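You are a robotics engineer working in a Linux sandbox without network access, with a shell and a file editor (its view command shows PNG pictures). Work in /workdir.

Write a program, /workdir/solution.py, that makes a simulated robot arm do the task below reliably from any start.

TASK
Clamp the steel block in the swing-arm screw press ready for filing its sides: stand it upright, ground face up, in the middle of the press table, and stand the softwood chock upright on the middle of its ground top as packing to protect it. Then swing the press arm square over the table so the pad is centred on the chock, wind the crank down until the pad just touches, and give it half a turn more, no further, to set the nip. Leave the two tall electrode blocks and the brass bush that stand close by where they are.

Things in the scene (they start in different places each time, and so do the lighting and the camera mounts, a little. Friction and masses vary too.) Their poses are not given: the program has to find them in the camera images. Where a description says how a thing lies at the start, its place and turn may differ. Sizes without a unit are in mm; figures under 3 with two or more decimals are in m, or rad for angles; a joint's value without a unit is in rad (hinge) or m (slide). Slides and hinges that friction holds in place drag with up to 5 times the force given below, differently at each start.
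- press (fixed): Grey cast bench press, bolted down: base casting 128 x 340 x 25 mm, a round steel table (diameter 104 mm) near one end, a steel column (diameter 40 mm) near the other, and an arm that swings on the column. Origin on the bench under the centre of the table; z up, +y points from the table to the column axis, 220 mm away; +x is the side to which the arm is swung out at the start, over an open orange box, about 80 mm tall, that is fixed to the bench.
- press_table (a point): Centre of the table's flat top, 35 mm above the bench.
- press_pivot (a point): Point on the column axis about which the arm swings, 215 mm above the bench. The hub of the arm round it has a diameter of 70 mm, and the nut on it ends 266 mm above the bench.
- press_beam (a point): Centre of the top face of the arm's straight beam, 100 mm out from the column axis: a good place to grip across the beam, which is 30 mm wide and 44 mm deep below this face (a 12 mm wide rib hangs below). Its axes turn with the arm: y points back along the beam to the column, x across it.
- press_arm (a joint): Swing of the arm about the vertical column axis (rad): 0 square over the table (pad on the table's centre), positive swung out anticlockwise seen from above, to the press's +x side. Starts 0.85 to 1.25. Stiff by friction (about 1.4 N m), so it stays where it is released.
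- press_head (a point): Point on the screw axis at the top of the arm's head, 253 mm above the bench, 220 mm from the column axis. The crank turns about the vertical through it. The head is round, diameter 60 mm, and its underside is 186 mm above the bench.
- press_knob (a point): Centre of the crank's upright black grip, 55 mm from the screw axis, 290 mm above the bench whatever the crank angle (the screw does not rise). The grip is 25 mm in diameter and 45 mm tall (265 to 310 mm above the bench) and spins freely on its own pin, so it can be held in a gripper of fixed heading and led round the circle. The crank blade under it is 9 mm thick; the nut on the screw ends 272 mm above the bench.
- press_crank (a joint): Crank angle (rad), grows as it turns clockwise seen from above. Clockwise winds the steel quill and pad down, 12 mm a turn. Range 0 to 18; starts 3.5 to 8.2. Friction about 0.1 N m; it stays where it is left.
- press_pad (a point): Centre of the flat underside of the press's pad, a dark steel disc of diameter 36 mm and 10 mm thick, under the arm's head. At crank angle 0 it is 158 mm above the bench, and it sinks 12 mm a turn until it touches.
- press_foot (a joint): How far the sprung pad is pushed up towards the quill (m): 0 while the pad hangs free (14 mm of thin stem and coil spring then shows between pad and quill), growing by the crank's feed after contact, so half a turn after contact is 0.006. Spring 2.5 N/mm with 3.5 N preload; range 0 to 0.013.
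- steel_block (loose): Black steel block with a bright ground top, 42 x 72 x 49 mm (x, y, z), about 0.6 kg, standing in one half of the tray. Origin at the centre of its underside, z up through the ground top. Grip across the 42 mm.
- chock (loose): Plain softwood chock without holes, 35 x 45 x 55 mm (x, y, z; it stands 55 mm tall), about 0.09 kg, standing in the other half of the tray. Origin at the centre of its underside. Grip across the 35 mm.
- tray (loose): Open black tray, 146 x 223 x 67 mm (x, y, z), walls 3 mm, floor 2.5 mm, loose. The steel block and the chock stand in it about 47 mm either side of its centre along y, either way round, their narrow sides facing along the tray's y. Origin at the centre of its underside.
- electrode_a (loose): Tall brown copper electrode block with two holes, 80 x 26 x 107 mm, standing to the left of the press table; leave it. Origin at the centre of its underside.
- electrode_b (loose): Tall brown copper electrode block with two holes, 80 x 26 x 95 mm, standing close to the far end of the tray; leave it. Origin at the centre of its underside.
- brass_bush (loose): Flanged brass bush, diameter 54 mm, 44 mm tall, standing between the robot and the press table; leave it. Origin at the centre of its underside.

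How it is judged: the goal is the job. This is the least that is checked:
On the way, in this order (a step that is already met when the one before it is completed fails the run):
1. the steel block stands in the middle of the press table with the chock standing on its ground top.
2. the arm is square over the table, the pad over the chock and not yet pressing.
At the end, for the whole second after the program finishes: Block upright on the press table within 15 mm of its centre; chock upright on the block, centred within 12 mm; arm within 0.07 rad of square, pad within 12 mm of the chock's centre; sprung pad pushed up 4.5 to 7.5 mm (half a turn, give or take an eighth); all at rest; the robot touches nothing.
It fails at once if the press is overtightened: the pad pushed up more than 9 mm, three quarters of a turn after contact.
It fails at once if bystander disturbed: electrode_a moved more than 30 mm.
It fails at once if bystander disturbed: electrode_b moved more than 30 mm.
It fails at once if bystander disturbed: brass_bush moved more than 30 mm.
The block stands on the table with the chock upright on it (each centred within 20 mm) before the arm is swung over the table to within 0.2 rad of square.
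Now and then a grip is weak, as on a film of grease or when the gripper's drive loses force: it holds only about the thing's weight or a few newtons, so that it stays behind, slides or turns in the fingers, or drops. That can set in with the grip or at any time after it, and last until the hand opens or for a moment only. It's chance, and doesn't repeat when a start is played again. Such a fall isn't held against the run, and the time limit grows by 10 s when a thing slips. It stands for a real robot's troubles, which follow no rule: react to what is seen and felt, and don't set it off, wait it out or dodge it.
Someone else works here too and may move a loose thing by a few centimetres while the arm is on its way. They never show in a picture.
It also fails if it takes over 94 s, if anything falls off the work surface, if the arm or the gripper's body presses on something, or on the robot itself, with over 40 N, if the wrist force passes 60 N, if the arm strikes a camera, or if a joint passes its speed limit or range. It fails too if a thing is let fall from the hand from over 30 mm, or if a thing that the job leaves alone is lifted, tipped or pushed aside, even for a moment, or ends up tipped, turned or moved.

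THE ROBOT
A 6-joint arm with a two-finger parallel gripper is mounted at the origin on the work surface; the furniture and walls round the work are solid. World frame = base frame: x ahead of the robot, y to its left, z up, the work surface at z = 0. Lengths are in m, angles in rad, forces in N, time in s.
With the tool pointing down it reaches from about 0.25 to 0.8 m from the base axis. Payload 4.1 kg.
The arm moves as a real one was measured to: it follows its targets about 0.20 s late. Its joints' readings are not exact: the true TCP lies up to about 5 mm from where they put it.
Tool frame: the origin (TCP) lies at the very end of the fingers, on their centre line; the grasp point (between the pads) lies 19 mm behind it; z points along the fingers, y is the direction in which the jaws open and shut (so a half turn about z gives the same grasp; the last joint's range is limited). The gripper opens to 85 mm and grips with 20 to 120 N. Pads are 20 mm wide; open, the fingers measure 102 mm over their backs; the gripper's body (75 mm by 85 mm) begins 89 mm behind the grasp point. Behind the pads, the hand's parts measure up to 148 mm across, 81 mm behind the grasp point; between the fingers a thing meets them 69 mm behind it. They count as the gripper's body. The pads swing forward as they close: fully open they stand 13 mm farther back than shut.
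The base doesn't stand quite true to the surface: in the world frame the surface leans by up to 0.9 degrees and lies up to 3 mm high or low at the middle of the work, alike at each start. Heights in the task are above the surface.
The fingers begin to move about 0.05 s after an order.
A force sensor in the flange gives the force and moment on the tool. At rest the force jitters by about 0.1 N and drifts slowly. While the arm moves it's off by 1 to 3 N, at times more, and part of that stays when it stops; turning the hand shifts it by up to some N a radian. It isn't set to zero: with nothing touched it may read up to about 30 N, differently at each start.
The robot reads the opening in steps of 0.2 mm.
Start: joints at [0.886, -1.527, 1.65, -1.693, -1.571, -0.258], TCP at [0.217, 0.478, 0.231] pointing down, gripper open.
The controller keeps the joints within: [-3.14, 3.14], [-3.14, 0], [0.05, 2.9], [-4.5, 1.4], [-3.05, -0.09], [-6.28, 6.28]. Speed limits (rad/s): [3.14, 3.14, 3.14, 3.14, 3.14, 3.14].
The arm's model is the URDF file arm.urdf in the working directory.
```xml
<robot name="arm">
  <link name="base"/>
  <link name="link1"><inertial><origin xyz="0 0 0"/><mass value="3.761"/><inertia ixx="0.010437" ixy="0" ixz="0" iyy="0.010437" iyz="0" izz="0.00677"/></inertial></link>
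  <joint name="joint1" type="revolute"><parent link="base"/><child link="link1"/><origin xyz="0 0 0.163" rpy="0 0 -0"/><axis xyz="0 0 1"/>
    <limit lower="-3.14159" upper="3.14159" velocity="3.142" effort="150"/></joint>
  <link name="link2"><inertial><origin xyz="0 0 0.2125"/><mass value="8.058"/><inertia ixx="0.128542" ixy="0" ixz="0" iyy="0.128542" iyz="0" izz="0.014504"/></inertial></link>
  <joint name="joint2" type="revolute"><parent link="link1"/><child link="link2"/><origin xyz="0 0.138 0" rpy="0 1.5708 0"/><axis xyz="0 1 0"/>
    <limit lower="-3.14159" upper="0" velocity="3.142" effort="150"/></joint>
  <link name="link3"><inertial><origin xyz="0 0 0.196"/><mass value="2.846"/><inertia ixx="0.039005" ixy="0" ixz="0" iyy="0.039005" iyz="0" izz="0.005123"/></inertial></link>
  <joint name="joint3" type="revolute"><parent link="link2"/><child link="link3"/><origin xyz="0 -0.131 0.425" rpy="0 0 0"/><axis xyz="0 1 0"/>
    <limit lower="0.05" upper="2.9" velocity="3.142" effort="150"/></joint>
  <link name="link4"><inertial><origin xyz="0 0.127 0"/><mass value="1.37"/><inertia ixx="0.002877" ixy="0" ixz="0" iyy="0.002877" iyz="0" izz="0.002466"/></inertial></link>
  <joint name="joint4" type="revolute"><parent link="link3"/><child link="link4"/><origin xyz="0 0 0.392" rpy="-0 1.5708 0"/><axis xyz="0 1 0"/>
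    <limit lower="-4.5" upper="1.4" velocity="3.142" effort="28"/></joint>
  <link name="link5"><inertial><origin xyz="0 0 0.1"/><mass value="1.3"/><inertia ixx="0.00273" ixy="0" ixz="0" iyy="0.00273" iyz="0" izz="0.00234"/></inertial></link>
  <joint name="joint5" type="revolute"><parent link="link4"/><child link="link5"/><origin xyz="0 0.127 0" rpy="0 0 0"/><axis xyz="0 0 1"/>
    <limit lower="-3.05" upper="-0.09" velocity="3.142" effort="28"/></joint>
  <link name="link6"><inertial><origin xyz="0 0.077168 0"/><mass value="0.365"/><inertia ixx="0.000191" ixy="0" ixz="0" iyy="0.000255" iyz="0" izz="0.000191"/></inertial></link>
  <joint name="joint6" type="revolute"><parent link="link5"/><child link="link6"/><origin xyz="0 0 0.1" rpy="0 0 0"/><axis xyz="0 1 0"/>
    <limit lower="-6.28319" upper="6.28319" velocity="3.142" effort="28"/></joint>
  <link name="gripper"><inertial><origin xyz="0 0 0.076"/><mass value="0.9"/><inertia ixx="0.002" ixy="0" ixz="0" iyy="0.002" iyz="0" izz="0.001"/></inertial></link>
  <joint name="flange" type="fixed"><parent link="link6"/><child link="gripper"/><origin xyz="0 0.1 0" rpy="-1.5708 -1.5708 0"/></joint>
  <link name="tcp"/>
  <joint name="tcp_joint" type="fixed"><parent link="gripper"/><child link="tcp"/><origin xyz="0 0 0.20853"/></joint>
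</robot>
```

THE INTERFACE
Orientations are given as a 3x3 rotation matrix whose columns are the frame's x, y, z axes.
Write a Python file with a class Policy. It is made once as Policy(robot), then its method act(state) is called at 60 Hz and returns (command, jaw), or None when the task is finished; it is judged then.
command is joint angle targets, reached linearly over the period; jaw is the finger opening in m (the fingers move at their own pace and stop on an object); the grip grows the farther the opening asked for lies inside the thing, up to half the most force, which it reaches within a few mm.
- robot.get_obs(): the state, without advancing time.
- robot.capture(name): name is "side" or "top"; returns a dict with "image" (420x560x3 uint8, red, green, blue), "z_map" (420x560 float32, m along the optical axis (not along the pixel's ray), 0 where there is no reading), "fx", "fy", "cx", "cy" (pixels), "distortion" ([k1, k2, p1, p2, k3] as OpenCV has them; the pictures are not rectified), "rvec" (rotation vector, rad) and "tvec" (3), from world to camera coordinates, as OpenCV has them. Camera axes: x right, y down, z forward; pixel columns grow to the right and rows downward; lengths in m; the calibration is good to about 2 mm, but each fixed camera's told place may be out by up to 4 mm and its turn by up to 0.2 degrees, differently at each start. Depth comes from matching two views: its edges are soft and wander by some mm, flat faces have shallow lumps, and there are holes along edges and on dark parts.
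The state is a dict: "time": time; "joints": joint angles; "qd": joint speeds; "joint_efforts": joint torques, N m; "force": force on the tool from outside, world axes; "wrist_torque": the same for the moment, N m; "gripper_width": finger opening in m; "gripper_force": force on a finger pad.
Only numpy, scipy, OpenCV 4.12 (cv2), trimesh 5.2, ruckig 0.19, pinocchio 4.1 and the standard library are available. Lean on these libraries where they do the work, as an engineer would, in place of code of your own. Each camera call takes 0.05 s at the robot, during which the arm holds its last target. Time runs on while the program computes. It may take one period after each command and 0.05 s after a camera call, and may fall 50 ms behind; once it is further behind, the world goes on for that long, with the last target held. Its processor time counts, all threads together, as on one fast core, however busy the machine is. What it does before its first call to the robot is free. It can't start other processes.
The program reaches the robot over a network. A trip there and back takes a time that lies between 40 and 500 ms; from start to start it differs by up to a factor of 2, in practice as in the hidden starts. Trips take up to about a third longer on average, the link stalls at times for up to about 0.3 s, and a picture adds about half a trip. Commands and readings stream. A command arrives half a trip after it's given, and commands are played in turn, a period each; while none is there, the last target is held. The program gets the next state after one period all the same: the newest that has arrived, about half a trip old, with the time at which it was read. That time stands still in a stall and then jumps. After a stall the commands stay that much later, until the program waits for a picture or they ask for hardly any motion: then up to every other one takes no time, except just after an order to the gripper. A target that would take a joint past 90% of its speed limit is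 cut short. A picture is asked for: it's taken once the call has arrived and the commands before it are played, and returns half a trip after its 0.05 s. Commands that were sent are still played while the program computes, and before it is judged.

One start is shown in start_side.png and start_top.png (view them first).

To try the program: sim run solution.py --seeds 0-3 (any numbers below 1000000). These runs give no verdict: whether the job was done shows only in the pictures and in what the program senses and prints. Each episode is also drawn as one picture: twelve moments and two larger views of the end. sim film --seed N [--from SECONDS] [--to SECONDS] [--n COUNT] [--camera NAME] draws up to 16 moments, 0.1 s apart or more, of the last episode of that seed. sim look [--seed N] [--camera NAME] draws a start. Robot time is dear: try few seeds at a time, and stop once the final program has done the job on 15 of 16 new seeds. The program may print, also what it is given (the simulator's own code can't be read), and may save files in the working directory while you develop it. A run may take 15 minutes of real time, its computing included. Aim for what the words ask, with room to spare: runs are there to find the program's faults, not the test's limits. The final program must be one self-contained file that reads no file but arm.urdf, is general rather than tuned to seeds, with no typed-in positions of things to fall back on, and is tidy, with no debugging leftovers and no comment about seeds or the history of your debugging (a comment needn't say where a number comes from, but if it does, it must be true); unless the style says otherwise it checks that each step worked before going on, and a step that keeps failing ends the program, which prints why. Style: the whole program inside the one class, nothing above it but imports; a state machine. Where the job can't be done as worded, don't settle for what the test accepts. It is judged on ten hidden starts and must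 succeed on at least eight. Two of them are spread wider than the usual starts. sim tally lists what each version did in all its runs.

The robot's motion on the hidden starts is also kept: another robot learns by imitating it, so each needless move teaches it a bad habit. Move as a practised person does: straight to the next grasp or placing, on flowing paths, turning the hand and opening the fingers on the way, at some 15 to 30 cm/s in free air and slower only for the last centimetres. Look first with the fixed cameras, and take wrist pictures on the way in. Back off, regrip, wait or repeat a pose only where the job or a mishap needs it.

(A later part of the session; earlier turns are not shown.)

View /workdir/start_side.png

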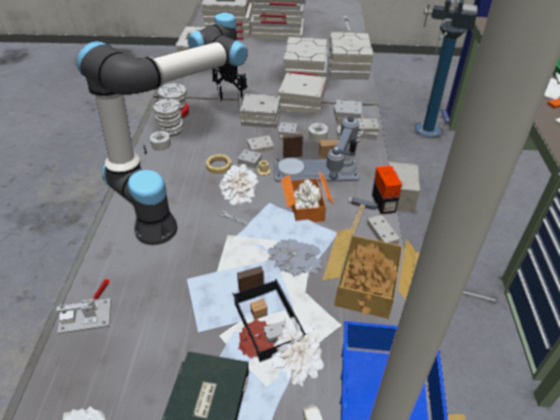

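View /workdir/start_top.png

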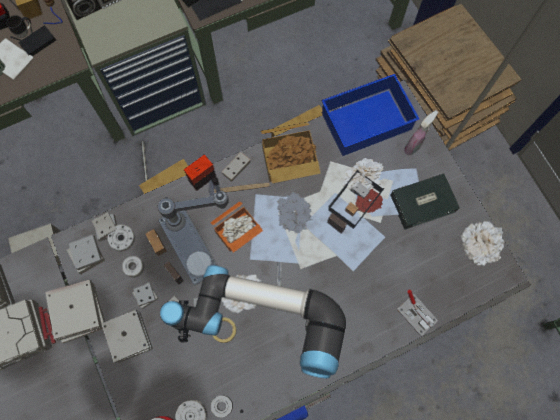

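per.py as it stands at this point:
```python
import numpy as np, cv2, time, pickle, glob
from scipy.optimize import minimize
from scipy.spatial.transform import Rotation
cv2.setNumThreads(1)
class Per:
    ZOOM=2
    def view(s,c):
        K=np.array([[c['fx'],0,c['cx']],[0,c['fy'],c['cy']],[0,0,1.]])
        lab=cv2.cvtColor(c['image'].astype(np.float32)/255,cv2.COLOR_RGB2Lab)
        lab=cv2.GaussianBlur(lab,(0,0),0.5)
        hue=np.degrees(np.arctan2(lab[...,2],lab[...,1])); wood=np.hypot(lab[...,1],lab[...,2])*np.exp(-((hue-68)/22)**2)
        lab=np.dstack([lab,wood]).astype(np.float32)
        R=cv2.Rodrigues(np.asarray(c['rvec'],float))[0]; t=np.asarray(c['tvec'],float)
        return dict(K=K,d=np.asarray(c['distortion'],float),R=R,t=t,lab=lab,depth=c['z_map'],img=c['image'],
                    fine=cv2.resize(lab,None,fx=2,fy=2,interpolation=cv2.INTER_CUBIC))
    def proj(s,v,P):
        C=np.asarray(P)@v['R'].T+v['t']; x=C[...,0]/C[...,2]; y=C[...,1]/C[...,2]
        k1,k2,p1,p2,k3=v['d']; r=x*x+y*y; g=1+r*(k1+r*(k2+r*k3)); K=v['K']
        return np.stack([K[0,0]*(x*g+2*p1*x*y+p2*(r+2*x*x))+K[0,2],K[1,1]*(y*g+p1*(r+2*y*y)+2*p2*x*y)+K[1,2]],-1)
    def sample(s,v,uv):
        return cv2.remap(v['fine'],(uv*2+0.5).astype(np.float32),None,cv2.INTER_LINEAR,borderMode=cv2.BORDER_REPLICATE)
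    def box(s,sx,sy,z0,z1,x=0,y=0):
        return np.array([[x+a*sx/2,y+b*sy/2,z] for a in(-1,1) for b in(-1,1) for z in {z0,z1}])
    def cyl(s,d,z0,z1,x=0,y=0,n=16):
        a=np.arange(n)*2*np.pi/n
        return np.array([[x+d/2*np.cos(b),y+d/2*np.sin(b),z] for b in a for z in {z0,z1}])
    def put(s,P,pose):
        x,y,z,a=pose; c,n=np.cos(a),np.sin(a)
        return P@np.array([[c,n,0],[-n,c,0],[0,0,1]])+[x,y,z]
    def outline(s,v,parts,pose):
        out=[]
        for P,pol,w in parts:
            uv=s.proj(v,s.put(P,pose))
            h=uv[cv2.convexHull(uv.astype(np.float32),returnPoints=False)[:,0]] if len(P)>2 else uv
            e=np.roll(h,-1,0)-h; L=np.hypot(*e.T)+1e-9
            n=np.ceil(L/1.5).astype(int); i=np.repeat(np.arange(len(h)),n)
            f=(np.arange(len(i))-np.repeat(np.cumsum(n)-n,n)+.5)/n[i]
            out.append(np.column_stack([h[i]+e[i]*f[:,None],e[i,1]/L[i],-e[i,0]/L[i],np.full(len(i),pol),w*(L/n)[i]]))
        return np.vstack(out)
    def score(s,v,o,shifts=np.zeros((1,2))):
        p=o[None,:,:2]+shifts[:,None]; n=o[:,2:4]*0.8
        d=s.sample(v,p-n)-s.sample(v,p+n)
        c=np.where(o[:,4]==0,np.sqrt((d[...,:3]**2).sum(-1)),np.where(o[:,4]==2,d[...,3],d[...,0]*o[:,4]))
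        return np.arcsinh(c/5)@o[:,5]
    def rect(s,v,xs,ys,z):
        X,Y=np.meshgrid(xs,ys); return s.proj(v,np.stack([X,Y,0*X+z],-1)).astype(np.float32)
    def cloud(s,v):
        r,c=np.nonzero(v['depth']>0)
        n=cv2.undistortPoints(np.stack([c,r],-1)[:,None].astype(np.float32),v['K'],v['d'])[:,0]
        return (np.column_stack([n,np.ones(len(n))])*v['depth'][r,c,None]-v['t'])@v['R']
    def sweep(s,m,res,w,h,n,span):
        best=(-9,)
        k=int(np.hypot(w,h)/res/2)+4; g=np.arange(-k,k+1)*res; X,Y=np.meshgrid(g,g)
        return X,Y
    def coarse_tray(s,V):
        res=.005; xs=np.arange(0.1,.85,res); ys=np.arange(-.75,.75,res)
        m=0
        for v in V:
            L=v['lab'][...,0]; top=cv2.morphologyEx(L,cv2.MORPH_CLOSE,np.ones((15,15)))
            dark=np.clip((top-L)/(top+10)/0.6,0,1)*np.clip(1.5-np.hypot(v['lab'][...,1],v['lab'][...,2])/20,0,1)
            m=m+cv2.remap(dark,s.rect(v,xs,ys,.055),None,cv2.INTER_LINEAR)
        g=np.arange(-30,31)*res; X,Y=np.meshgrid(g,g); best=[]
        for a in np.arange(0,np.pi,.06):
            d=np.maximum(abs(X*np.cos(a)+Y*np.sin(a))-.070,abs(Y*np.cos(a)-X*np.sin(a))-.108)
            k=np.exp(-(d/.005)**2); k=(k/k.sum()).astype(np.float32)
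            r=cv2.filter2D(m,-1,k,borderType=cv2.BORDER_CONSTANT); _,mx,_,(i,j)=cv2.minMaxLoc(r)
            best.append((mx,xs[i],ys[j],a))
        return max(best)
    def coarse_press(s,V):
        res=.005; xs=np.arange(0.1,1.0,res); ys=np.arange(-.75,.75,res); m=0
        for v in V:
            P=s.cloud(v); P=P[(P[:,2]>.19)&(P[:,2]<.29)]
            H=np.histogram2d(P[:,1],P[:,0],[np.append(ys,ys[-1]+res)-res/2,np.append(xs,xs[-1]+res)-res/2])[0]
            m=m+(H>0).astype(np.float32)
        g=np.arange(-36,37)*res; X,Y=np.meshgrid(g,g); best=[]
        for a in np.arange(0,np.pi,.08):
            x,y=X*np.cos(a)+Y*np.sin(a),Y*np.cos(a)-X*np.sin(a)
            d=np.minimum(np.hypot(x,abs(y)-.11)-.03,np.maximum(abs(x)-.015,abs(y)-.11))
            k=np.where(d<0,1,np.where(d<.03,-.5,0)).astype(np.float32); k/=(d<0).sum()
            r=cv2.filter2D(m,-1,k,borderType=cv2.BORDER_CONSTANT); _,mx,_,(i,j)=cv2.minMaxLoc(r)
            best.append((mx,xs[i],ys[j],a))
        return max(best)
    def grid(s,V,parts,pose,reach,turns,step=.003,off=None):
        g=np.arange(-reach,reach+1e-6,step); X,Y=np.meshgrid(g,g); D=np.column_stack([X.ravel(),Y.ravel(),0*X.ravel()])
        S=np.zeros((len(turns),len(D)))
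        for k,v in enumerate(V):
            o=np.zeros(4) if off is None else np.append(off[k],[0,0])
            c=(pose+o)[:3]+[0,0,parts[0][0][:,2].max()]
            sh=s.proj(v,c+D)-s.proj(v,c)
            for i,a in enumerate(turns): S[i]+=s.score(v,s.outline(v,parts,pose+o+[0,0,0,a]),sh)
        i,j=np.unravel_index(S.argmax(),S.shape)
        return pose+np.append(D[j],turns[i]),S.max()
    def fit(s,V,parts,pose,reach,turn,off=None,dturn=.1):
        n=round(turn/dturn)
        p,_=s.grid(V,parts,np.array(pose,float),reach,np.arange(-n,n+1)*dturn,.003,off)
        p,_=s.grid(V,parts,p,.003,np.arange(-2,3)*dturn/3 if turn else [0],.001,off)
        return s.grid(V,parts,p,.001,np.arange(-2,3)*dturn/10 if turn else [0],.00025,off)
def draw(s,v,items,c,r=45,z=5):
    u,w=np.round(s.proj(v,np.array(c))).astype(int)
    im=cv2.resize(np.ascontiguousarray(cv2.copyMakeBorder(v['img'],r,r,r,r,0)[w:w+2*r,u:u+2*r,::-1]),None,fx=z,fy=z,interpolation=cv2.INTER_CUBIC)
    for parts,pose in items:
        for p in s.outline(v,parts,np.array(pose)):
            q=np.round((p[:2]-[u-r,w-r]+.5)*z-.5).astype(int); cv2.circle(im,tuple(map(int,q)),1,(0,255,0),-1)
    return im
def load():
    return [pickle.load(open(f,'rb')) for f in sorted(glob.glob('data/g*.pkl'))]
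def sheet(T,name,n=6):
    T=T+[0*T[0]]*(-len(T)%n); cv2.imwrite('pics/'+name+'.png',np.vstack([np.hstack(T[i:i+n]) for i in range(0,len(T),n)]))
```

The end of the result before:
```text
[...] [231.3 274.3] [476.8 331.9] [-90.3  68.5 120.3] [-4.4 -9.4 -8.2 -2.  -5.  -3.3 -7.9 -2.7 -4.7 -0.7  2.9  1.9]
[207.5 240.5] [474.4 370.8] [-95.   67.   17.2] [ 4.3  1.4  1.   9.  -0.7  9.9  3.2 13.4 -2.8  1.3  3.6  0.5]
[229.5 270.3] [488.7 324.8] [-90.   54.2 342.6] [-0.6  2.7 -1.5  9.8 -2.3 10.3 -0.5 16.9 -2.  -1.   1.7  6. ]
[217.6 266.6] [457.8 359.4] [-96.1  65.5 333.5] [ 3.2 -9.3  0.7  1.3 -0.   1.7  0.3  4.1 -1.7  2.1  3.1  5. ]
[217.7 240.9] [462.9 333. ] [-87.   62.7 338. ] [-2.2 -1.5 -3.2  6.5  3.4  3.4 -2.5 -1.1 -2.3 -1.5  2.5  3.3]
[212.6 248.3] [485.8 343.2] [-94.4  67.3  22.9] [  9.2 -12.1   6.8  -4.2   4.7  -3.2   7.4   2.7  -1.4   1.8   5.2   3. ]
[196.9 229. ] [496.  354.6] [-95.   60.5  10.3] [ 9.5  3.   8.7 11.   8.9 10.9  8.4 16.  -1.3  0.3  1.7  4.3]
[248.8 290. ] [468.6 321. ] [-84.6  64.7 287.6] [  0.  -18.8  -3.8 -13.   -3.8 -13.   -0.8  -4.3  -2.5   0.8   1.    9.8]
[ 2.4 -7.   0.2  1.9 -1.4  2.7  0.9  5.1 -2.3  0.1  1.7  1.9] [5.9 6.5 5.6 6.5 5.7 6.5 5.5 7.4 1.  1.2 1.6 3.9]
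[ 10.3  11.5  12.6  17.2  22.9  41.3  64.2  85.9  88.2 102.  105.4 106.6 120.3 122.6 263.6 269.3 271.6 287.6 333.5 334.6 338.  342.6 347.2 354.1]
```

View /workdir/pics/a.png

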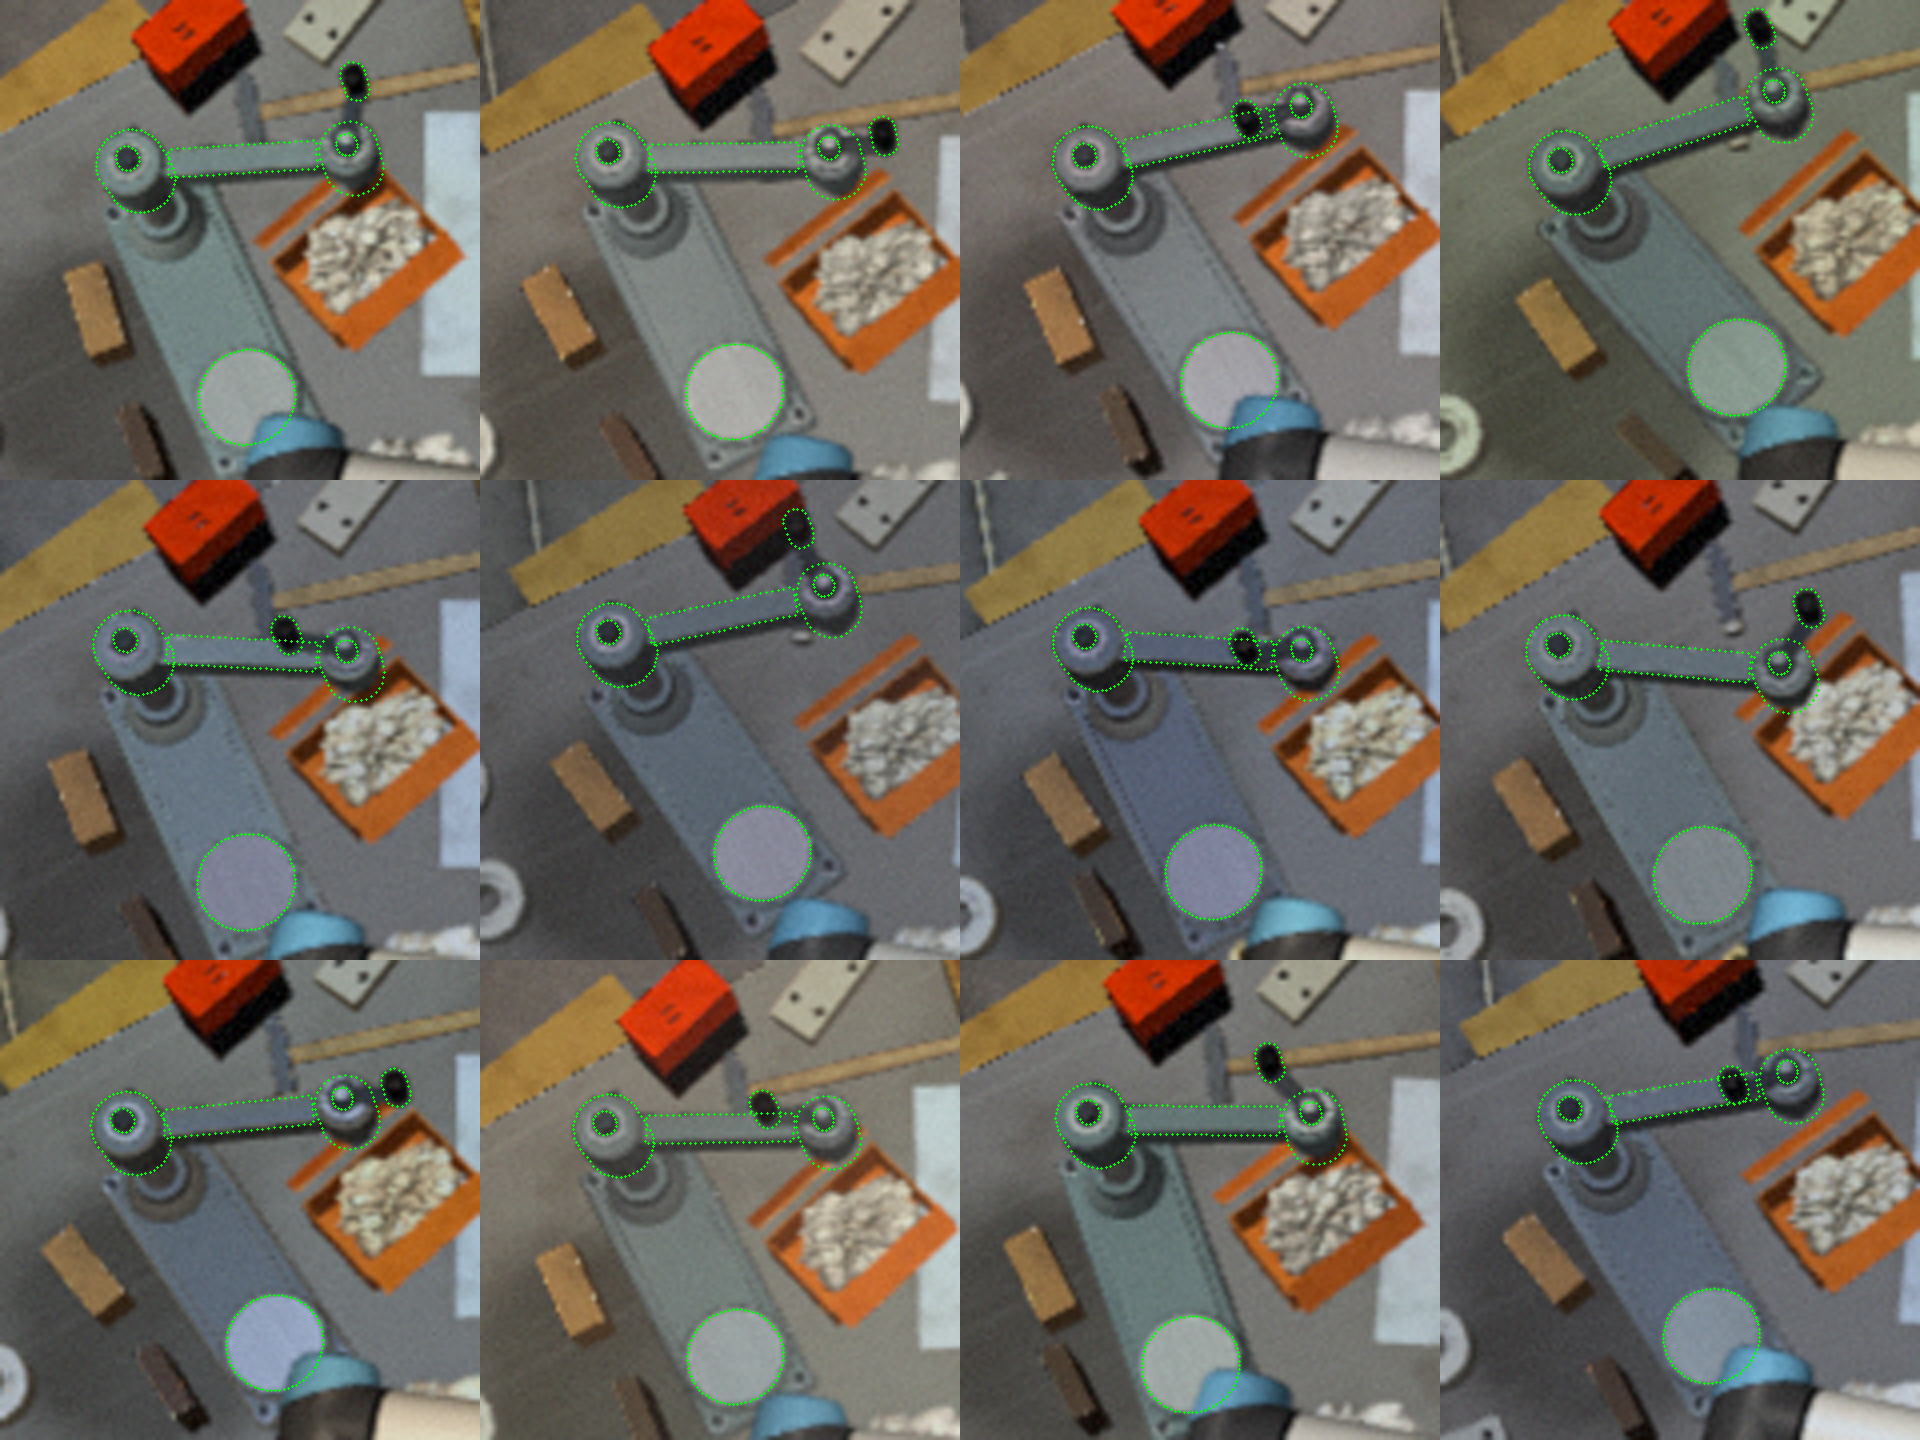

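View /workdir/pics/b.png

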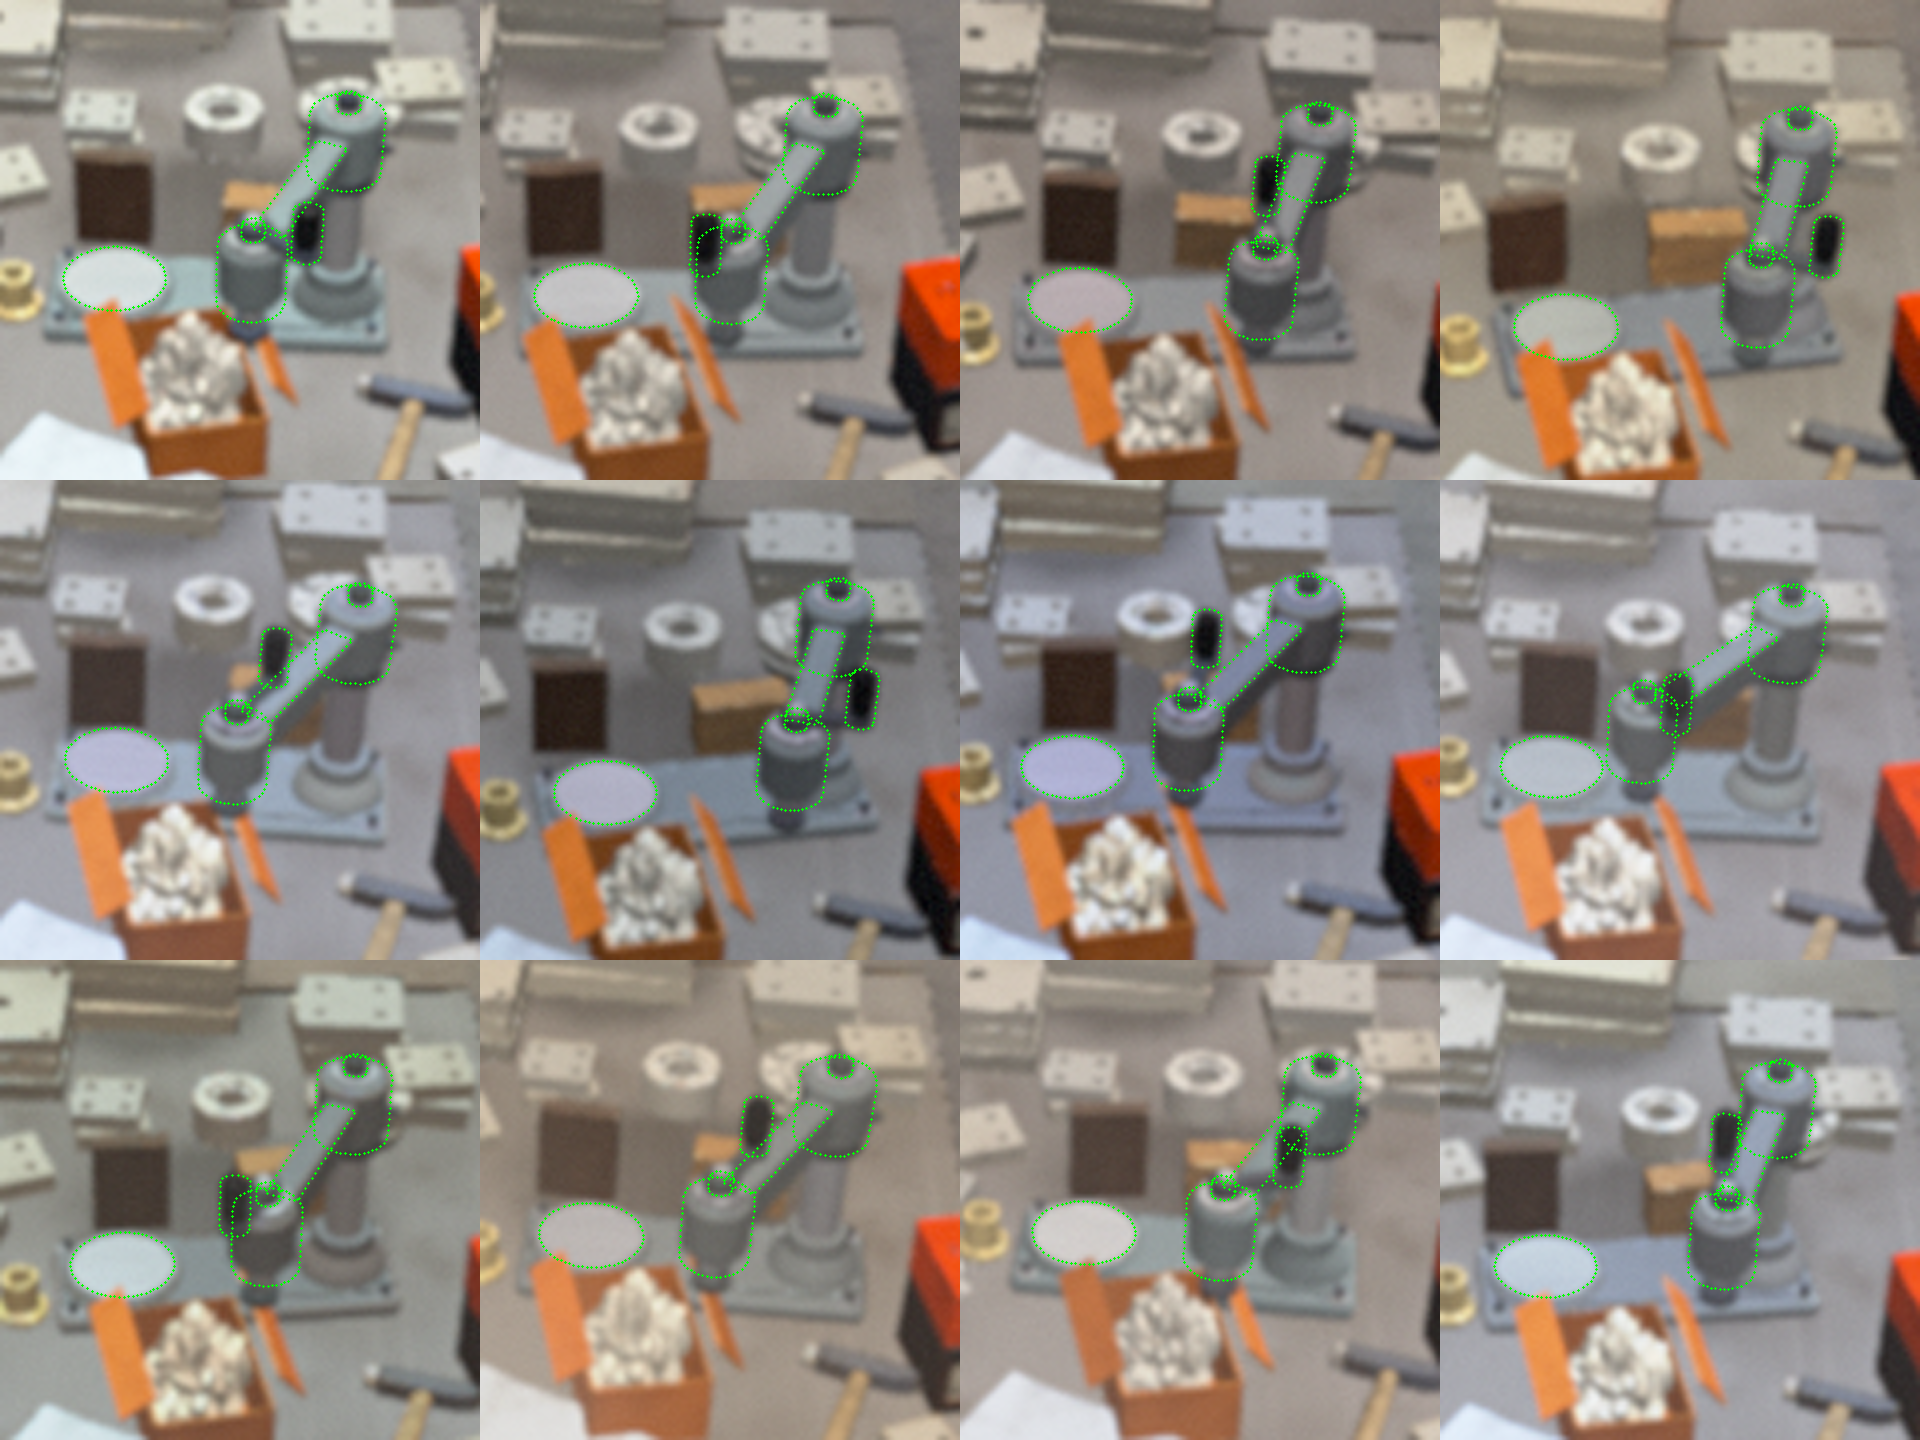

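```bash
cd /workdir; cat > t5.py <<'E'
from per import *
np.set_printoptions(precision=4,suppress=True,linewidth=200)
s=Per(); D=load(); 
res=.01; xs=np.arange(-.3,1.,res); ys=np.arange(-1,1,res); ims=[]
for n in('top','side'):
    M=[]
    for d in D:
        P=s.cloud(s.view(d[n][0])); P=P[abs(P[:,2])<.06]
        H=np.histogram2d(P[:,0],P[:,1],[xs,ys])[0]; Z=np.histogram2d(P[:,0],P[:,1],[xs,ys],weights=P[:,2])[0]
        M.append(np.where(H>0,Z/np.maximum(H,1),np.nan))
    ok=np.isfinite(M).sum(0)>20; M=np.nanmean(M,0); M[~ok]=np.nan
    X,Y=np.meshgrid(xs[:-1],ys[:-1],indexing='ij'); A=np.column_stack([X[ok],Y[ok],X[ok]*0+1]); z=M[ok]; w=z<.015
    for th in(.01,.006,.004,.003,.002,.002,.002,.002): c=np.linalg.lstsq(A[w],z[w])[0]; w=abs(A@c-z)<th
    print(n,c,w.mean())
    im=cv2.applyColorMap(np.clip(np.nan_to_num(M+.02)/.04*255,0,255).astype(np.uint8),cv2.COLORMAP_TURBO); im[~ok]=0
    ims.append(cv2.resize(im[::-1,::-1],None,fx=5,fy=5,interpolation=0))
cv2.imwrite('pics/a.png',np.vstack(ims))
E
python3 t5.py 2>/dev/null
```

View /workdir/pics/a.png

```text
top [0.0046 0.0046 0.0025] 0.3906820505330802
side [0.0038 0.0041 0.0014] 0.46598364338995235
```

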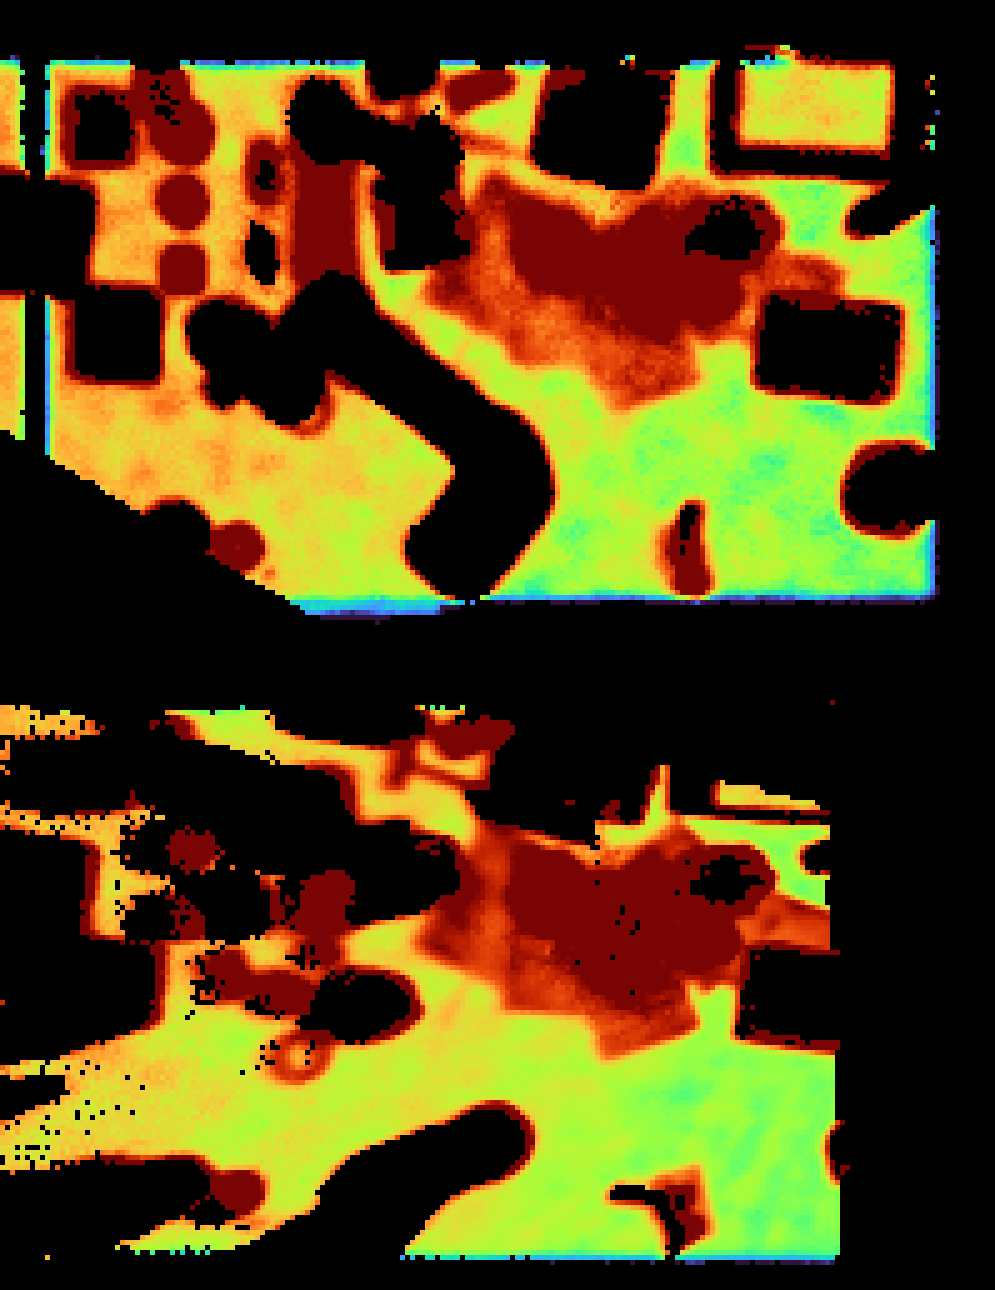

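```bash
cd /workdir; python3 - <<'E'
t=open('per.py').read()
t=t.replace("t=np.asarray(c['tvec'],float)\n","t=np.asarray(c['tvec'],float)\n        t=t+R@[0,0,.001]; R=R@Rotation.from_rotvec([.0048,-.004,0]).as_matrix()\n")
open('per.py','w').write(t)
E
cat > t6.py <<'E'
from per import *
np.set_printoptions(precision=1,suppress=True,linewidth=200)
s=Per(); D=load(); out=pickle.load(open('press.pkl','rb'))
VV=[[s.view(d[n][0]) for n in('top','side')] for d in D]
names='nutd nut0 nut1 hub0 hub1 beamz beamw head1 cd c0 c1 basey basez basew kd k0 k1 washd washz'.split()
p=np.array([22,252,262,180,243,232,30,243,20,255,265,108,20,128,25,260,308,36,250.])/1e3
def parts(p,arm,k):
    g=dict(zip(names,p))
    A=[(s.cyl(g['nutd'],g['nut0'],g['nut1']),-1,2),(s.cyl(.07,g['hub0'],g['hub1']),0,.5),(s.box(g['beamw'],.15,g['beamz'],g['beamz'],0,-.112),1,1),(s.cyl(.06,.186,g['head1'],0,-.22),0,.5),(s.cyl(g['cd'],g['c0'],g['c1'],0,-.22),-1,1),
       (s.cyl(g['kd'],g['k0'],g['k1'],.055*np.cos(k),-.22+.055*np.sin(k)),-1,1)]
    return [(s.cyl(.104,.035,.035,n=24),1,1),(s.box(g['basew'],.34,0,g['basez'],0,g['basey']),0,.3)]+[(s.put(P,[0,.22,0,arm]),a,b) for P,a,b in A]
X=[]
for AA,TT,k in out:
    yaw=np.arctan2(*(AA[0]-TT[0])[1::-1])-np.pi/2
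    X.append(np.r_[TT[0][:2]-[.001,0],TT[1][:2]-[0,.006],yaw,AA[0][3]-yaw,k])
def sc(V,x,p):
    P=parts(p,x[5],x[6])
    return sum(s.score(v,s.outline(v,P,[*x[2*i:2*i+2],0,x[4]]))[0] for i,v in enumerate(V))
def cd(f,x,st,n):
    x=x.copy(); f0=f(x)
    for it in range(n):
        for i in range(len(x)):
            for sg in(1,-1):
                y=x.copy(); y[i]+=sg*st[i]; f1=f(y)
                if f1>f0: x,f0=y,f1; break
    return x,f0
for it,k in enumerate([2,1,1,1,.5,.5,.5]):
    X=[cd(lambda x:sc(V,x,p),x,np.array([.0005]*4+[.003,.003,.02])*k,3)[0] for V,x in zip(VV,X)]
    p,f=cd(lambda p:sum(sc(V,x,p) for V,x in zip(VV,X)),p,np.full(len(p),.001*k),2)
    print(f,{n:round(v*1e3,1) for n,v in zip(names,p.tolist())},np.mean([x[:2]-x[2:4] for x in X],0)*1e3)
print(np.degrees(np.array(X)[:,4:]).T)
sheet([draw(s,V[j],[(parts(p,x[5],x[6]),[*x[2*j:2*j+2],0,x[4]])],[x[0]+.13,x[1]-.05,.13],55,6) for j in(0,1) for V,x in list(zip(VV,X))[:3]],'a',3)
E
export OMP_NUM_THREADS=1 OPENBLAS_NUM_THREADS=1; time python3 t6.py
```

View /workdir/pics/a.png

```text
25644.66194154115 {'nutd': 26.0, 'nut0': 250.0, 'nut1': 262.0, 'hub0': 176.0, 'hub1': 243.0, 'beamz': 234.0, 'beamw': 26.0, 'head1': 247.0, 'cd': 24.0, 'c0': 251.0, 'c1': 261.0, 'basey': 104.0, 'basez': 20.0, 'basew': 124.0, 'kd': 25.0, 'k0': 256.0, 'k1': 308.0, 'washd': 36.0, 'washz': 250.0} [-0.6  1.4]
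26117.794087485356 {'nutd': 27.0, 'nut0': 250.0, 'nut1': 261.0, 'hub0': 174.0, 'hub1': 243.0, 'beamz': 234.0, 'beamw': 27.0, 'head1': 246.0, 'cd': 26.0, 'c0': 252.0, 'c1': 259.0, 'basey': 102.0, 'basez': 21.0, 'basew': 122.0, 'kd': 24.0, 'k0': 254.0, 'k1': 308.0, 'washd': 36.0, 'washz': 250.0} [-0.8  1.4]
26372.47489094797 {'nutd': 27.0, 'nut0': 250.0, 'nut1': 261.0, 'hub0': 173.0, 'hub1': 243.0, 'beamz': 234.0, 'beamw': 27.0, 'head1': 246.0, 'cd': 28.0, 'c0': 253.0, 'c1': 259.0, 'basey': 100.0, 'basez': 21.0, 'basew': 122.0, 'kd': 24.0, 'k0': 252.0, 'k1': 308.0, 'washd': 36.0, 'washz': 250.0} [-0.6  1.1]
26577.348109260663 {'nutd': 27.0, 'nut0': 250.0, 'nut1': 261.0, 'hub0': 173.0, 'hub1': 243.0, 'beamz': 233.0, 'beamw': 27.0, 'head1': 246.0, 'cd': 30.0, 'c0': 254.0, 'c1': 259.0, 'basey': 99.0, 'basez': 21.0, 'basew': 122.0, 'kd': 24.0, 'k0': 252.0, 'k1': 307.0, 'washd': 36.0, 'washz': 250.0} [-0.5  0.9]
26719.88498054277 {'nutd': 27.0, 'nut0': 249.5, 'nut1': 260.5, 'hub0': 172.5, 'hub1': 242.5, 'beamz': 232.5, 'beamw': 27.0, 'head1': 246.0, 'cd': 31.0, 'c0': 254.0, 'c1': 258.5, 'basey': 99.5, 'basez': 21.5, 'basew': 122.0, 'kd': 24.0, 'k0': 251.5, 'k1': 307.0, 'washd': 36.0, 'washz': 250.0} [-0.2  0.7]
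26802.37341953517 {'nutd': 27.0, 'nut0': 249.0, 'nut1': 260.5, 'hub0': 172.5, 'hub1': 242.5, 'beamz': 232.5, 'beamw': 27.0, 'head1': 245.5, 'cd': 32.0, 'c0': 254.5, 'c1': 258.0, 'basey': 99.5, 'basez': 21.0, 'basew': 122.0, 'kd': 24.0, 'k0': 251.5, 'k1': 307.0, 'washd': 36.0, 'washz': 250.0} [-0.1  0.4]
26856.366228470855 {'nutd': 27.0, 'nut0': 249.0, 'nut1': 260.5, 'hub0': 172.5, 'hub1': 242.5, 'beamz': 232.5, 'beamw': 27.0, 'head1': 245.5, 'cd': 33.0, 'c0': 255.0, 'c1': 257.0, 'basey': 99.5, 'basez': 21.0, 'basew': 122.0, 'kd': 23.5, 'k0': 251.0, 'k1': 307.0, 'washd': 36.0, 'washz': 250.0} [-0.1  0.1]
[[-94.2 -90.2 -85.6 -79.4 -94.8 -80.1 -90.9 -91.9 -85.  -93.2 -95.1 -82.6 -93.  -91.3 -80.4 -95.4 -89.8 -94.7 -89.6 -95.5 -86.5 -93.7 -94.6 -84.5]
 [428.5 423.3 430.1 426.6 422.7 426.1 418.9 413.7 420.7 422.7 429.5 427.5 413.8 421.7 425.8 415.1 427.6 427.5 414.5 426.  422.9 428.4 420.8 425.2]
 [346.1 270.4 102.6 354.1  88.2  13.8 106.6 331.2 263.6  89.4  43.  107.1 123.8  10.9 271.   64.2 119.7  18.3 342.1 329.5 332.3  24.6  10.3 286.5]]

real	0m48.064s
user	0m46.844s
sys	0m1.123s
```

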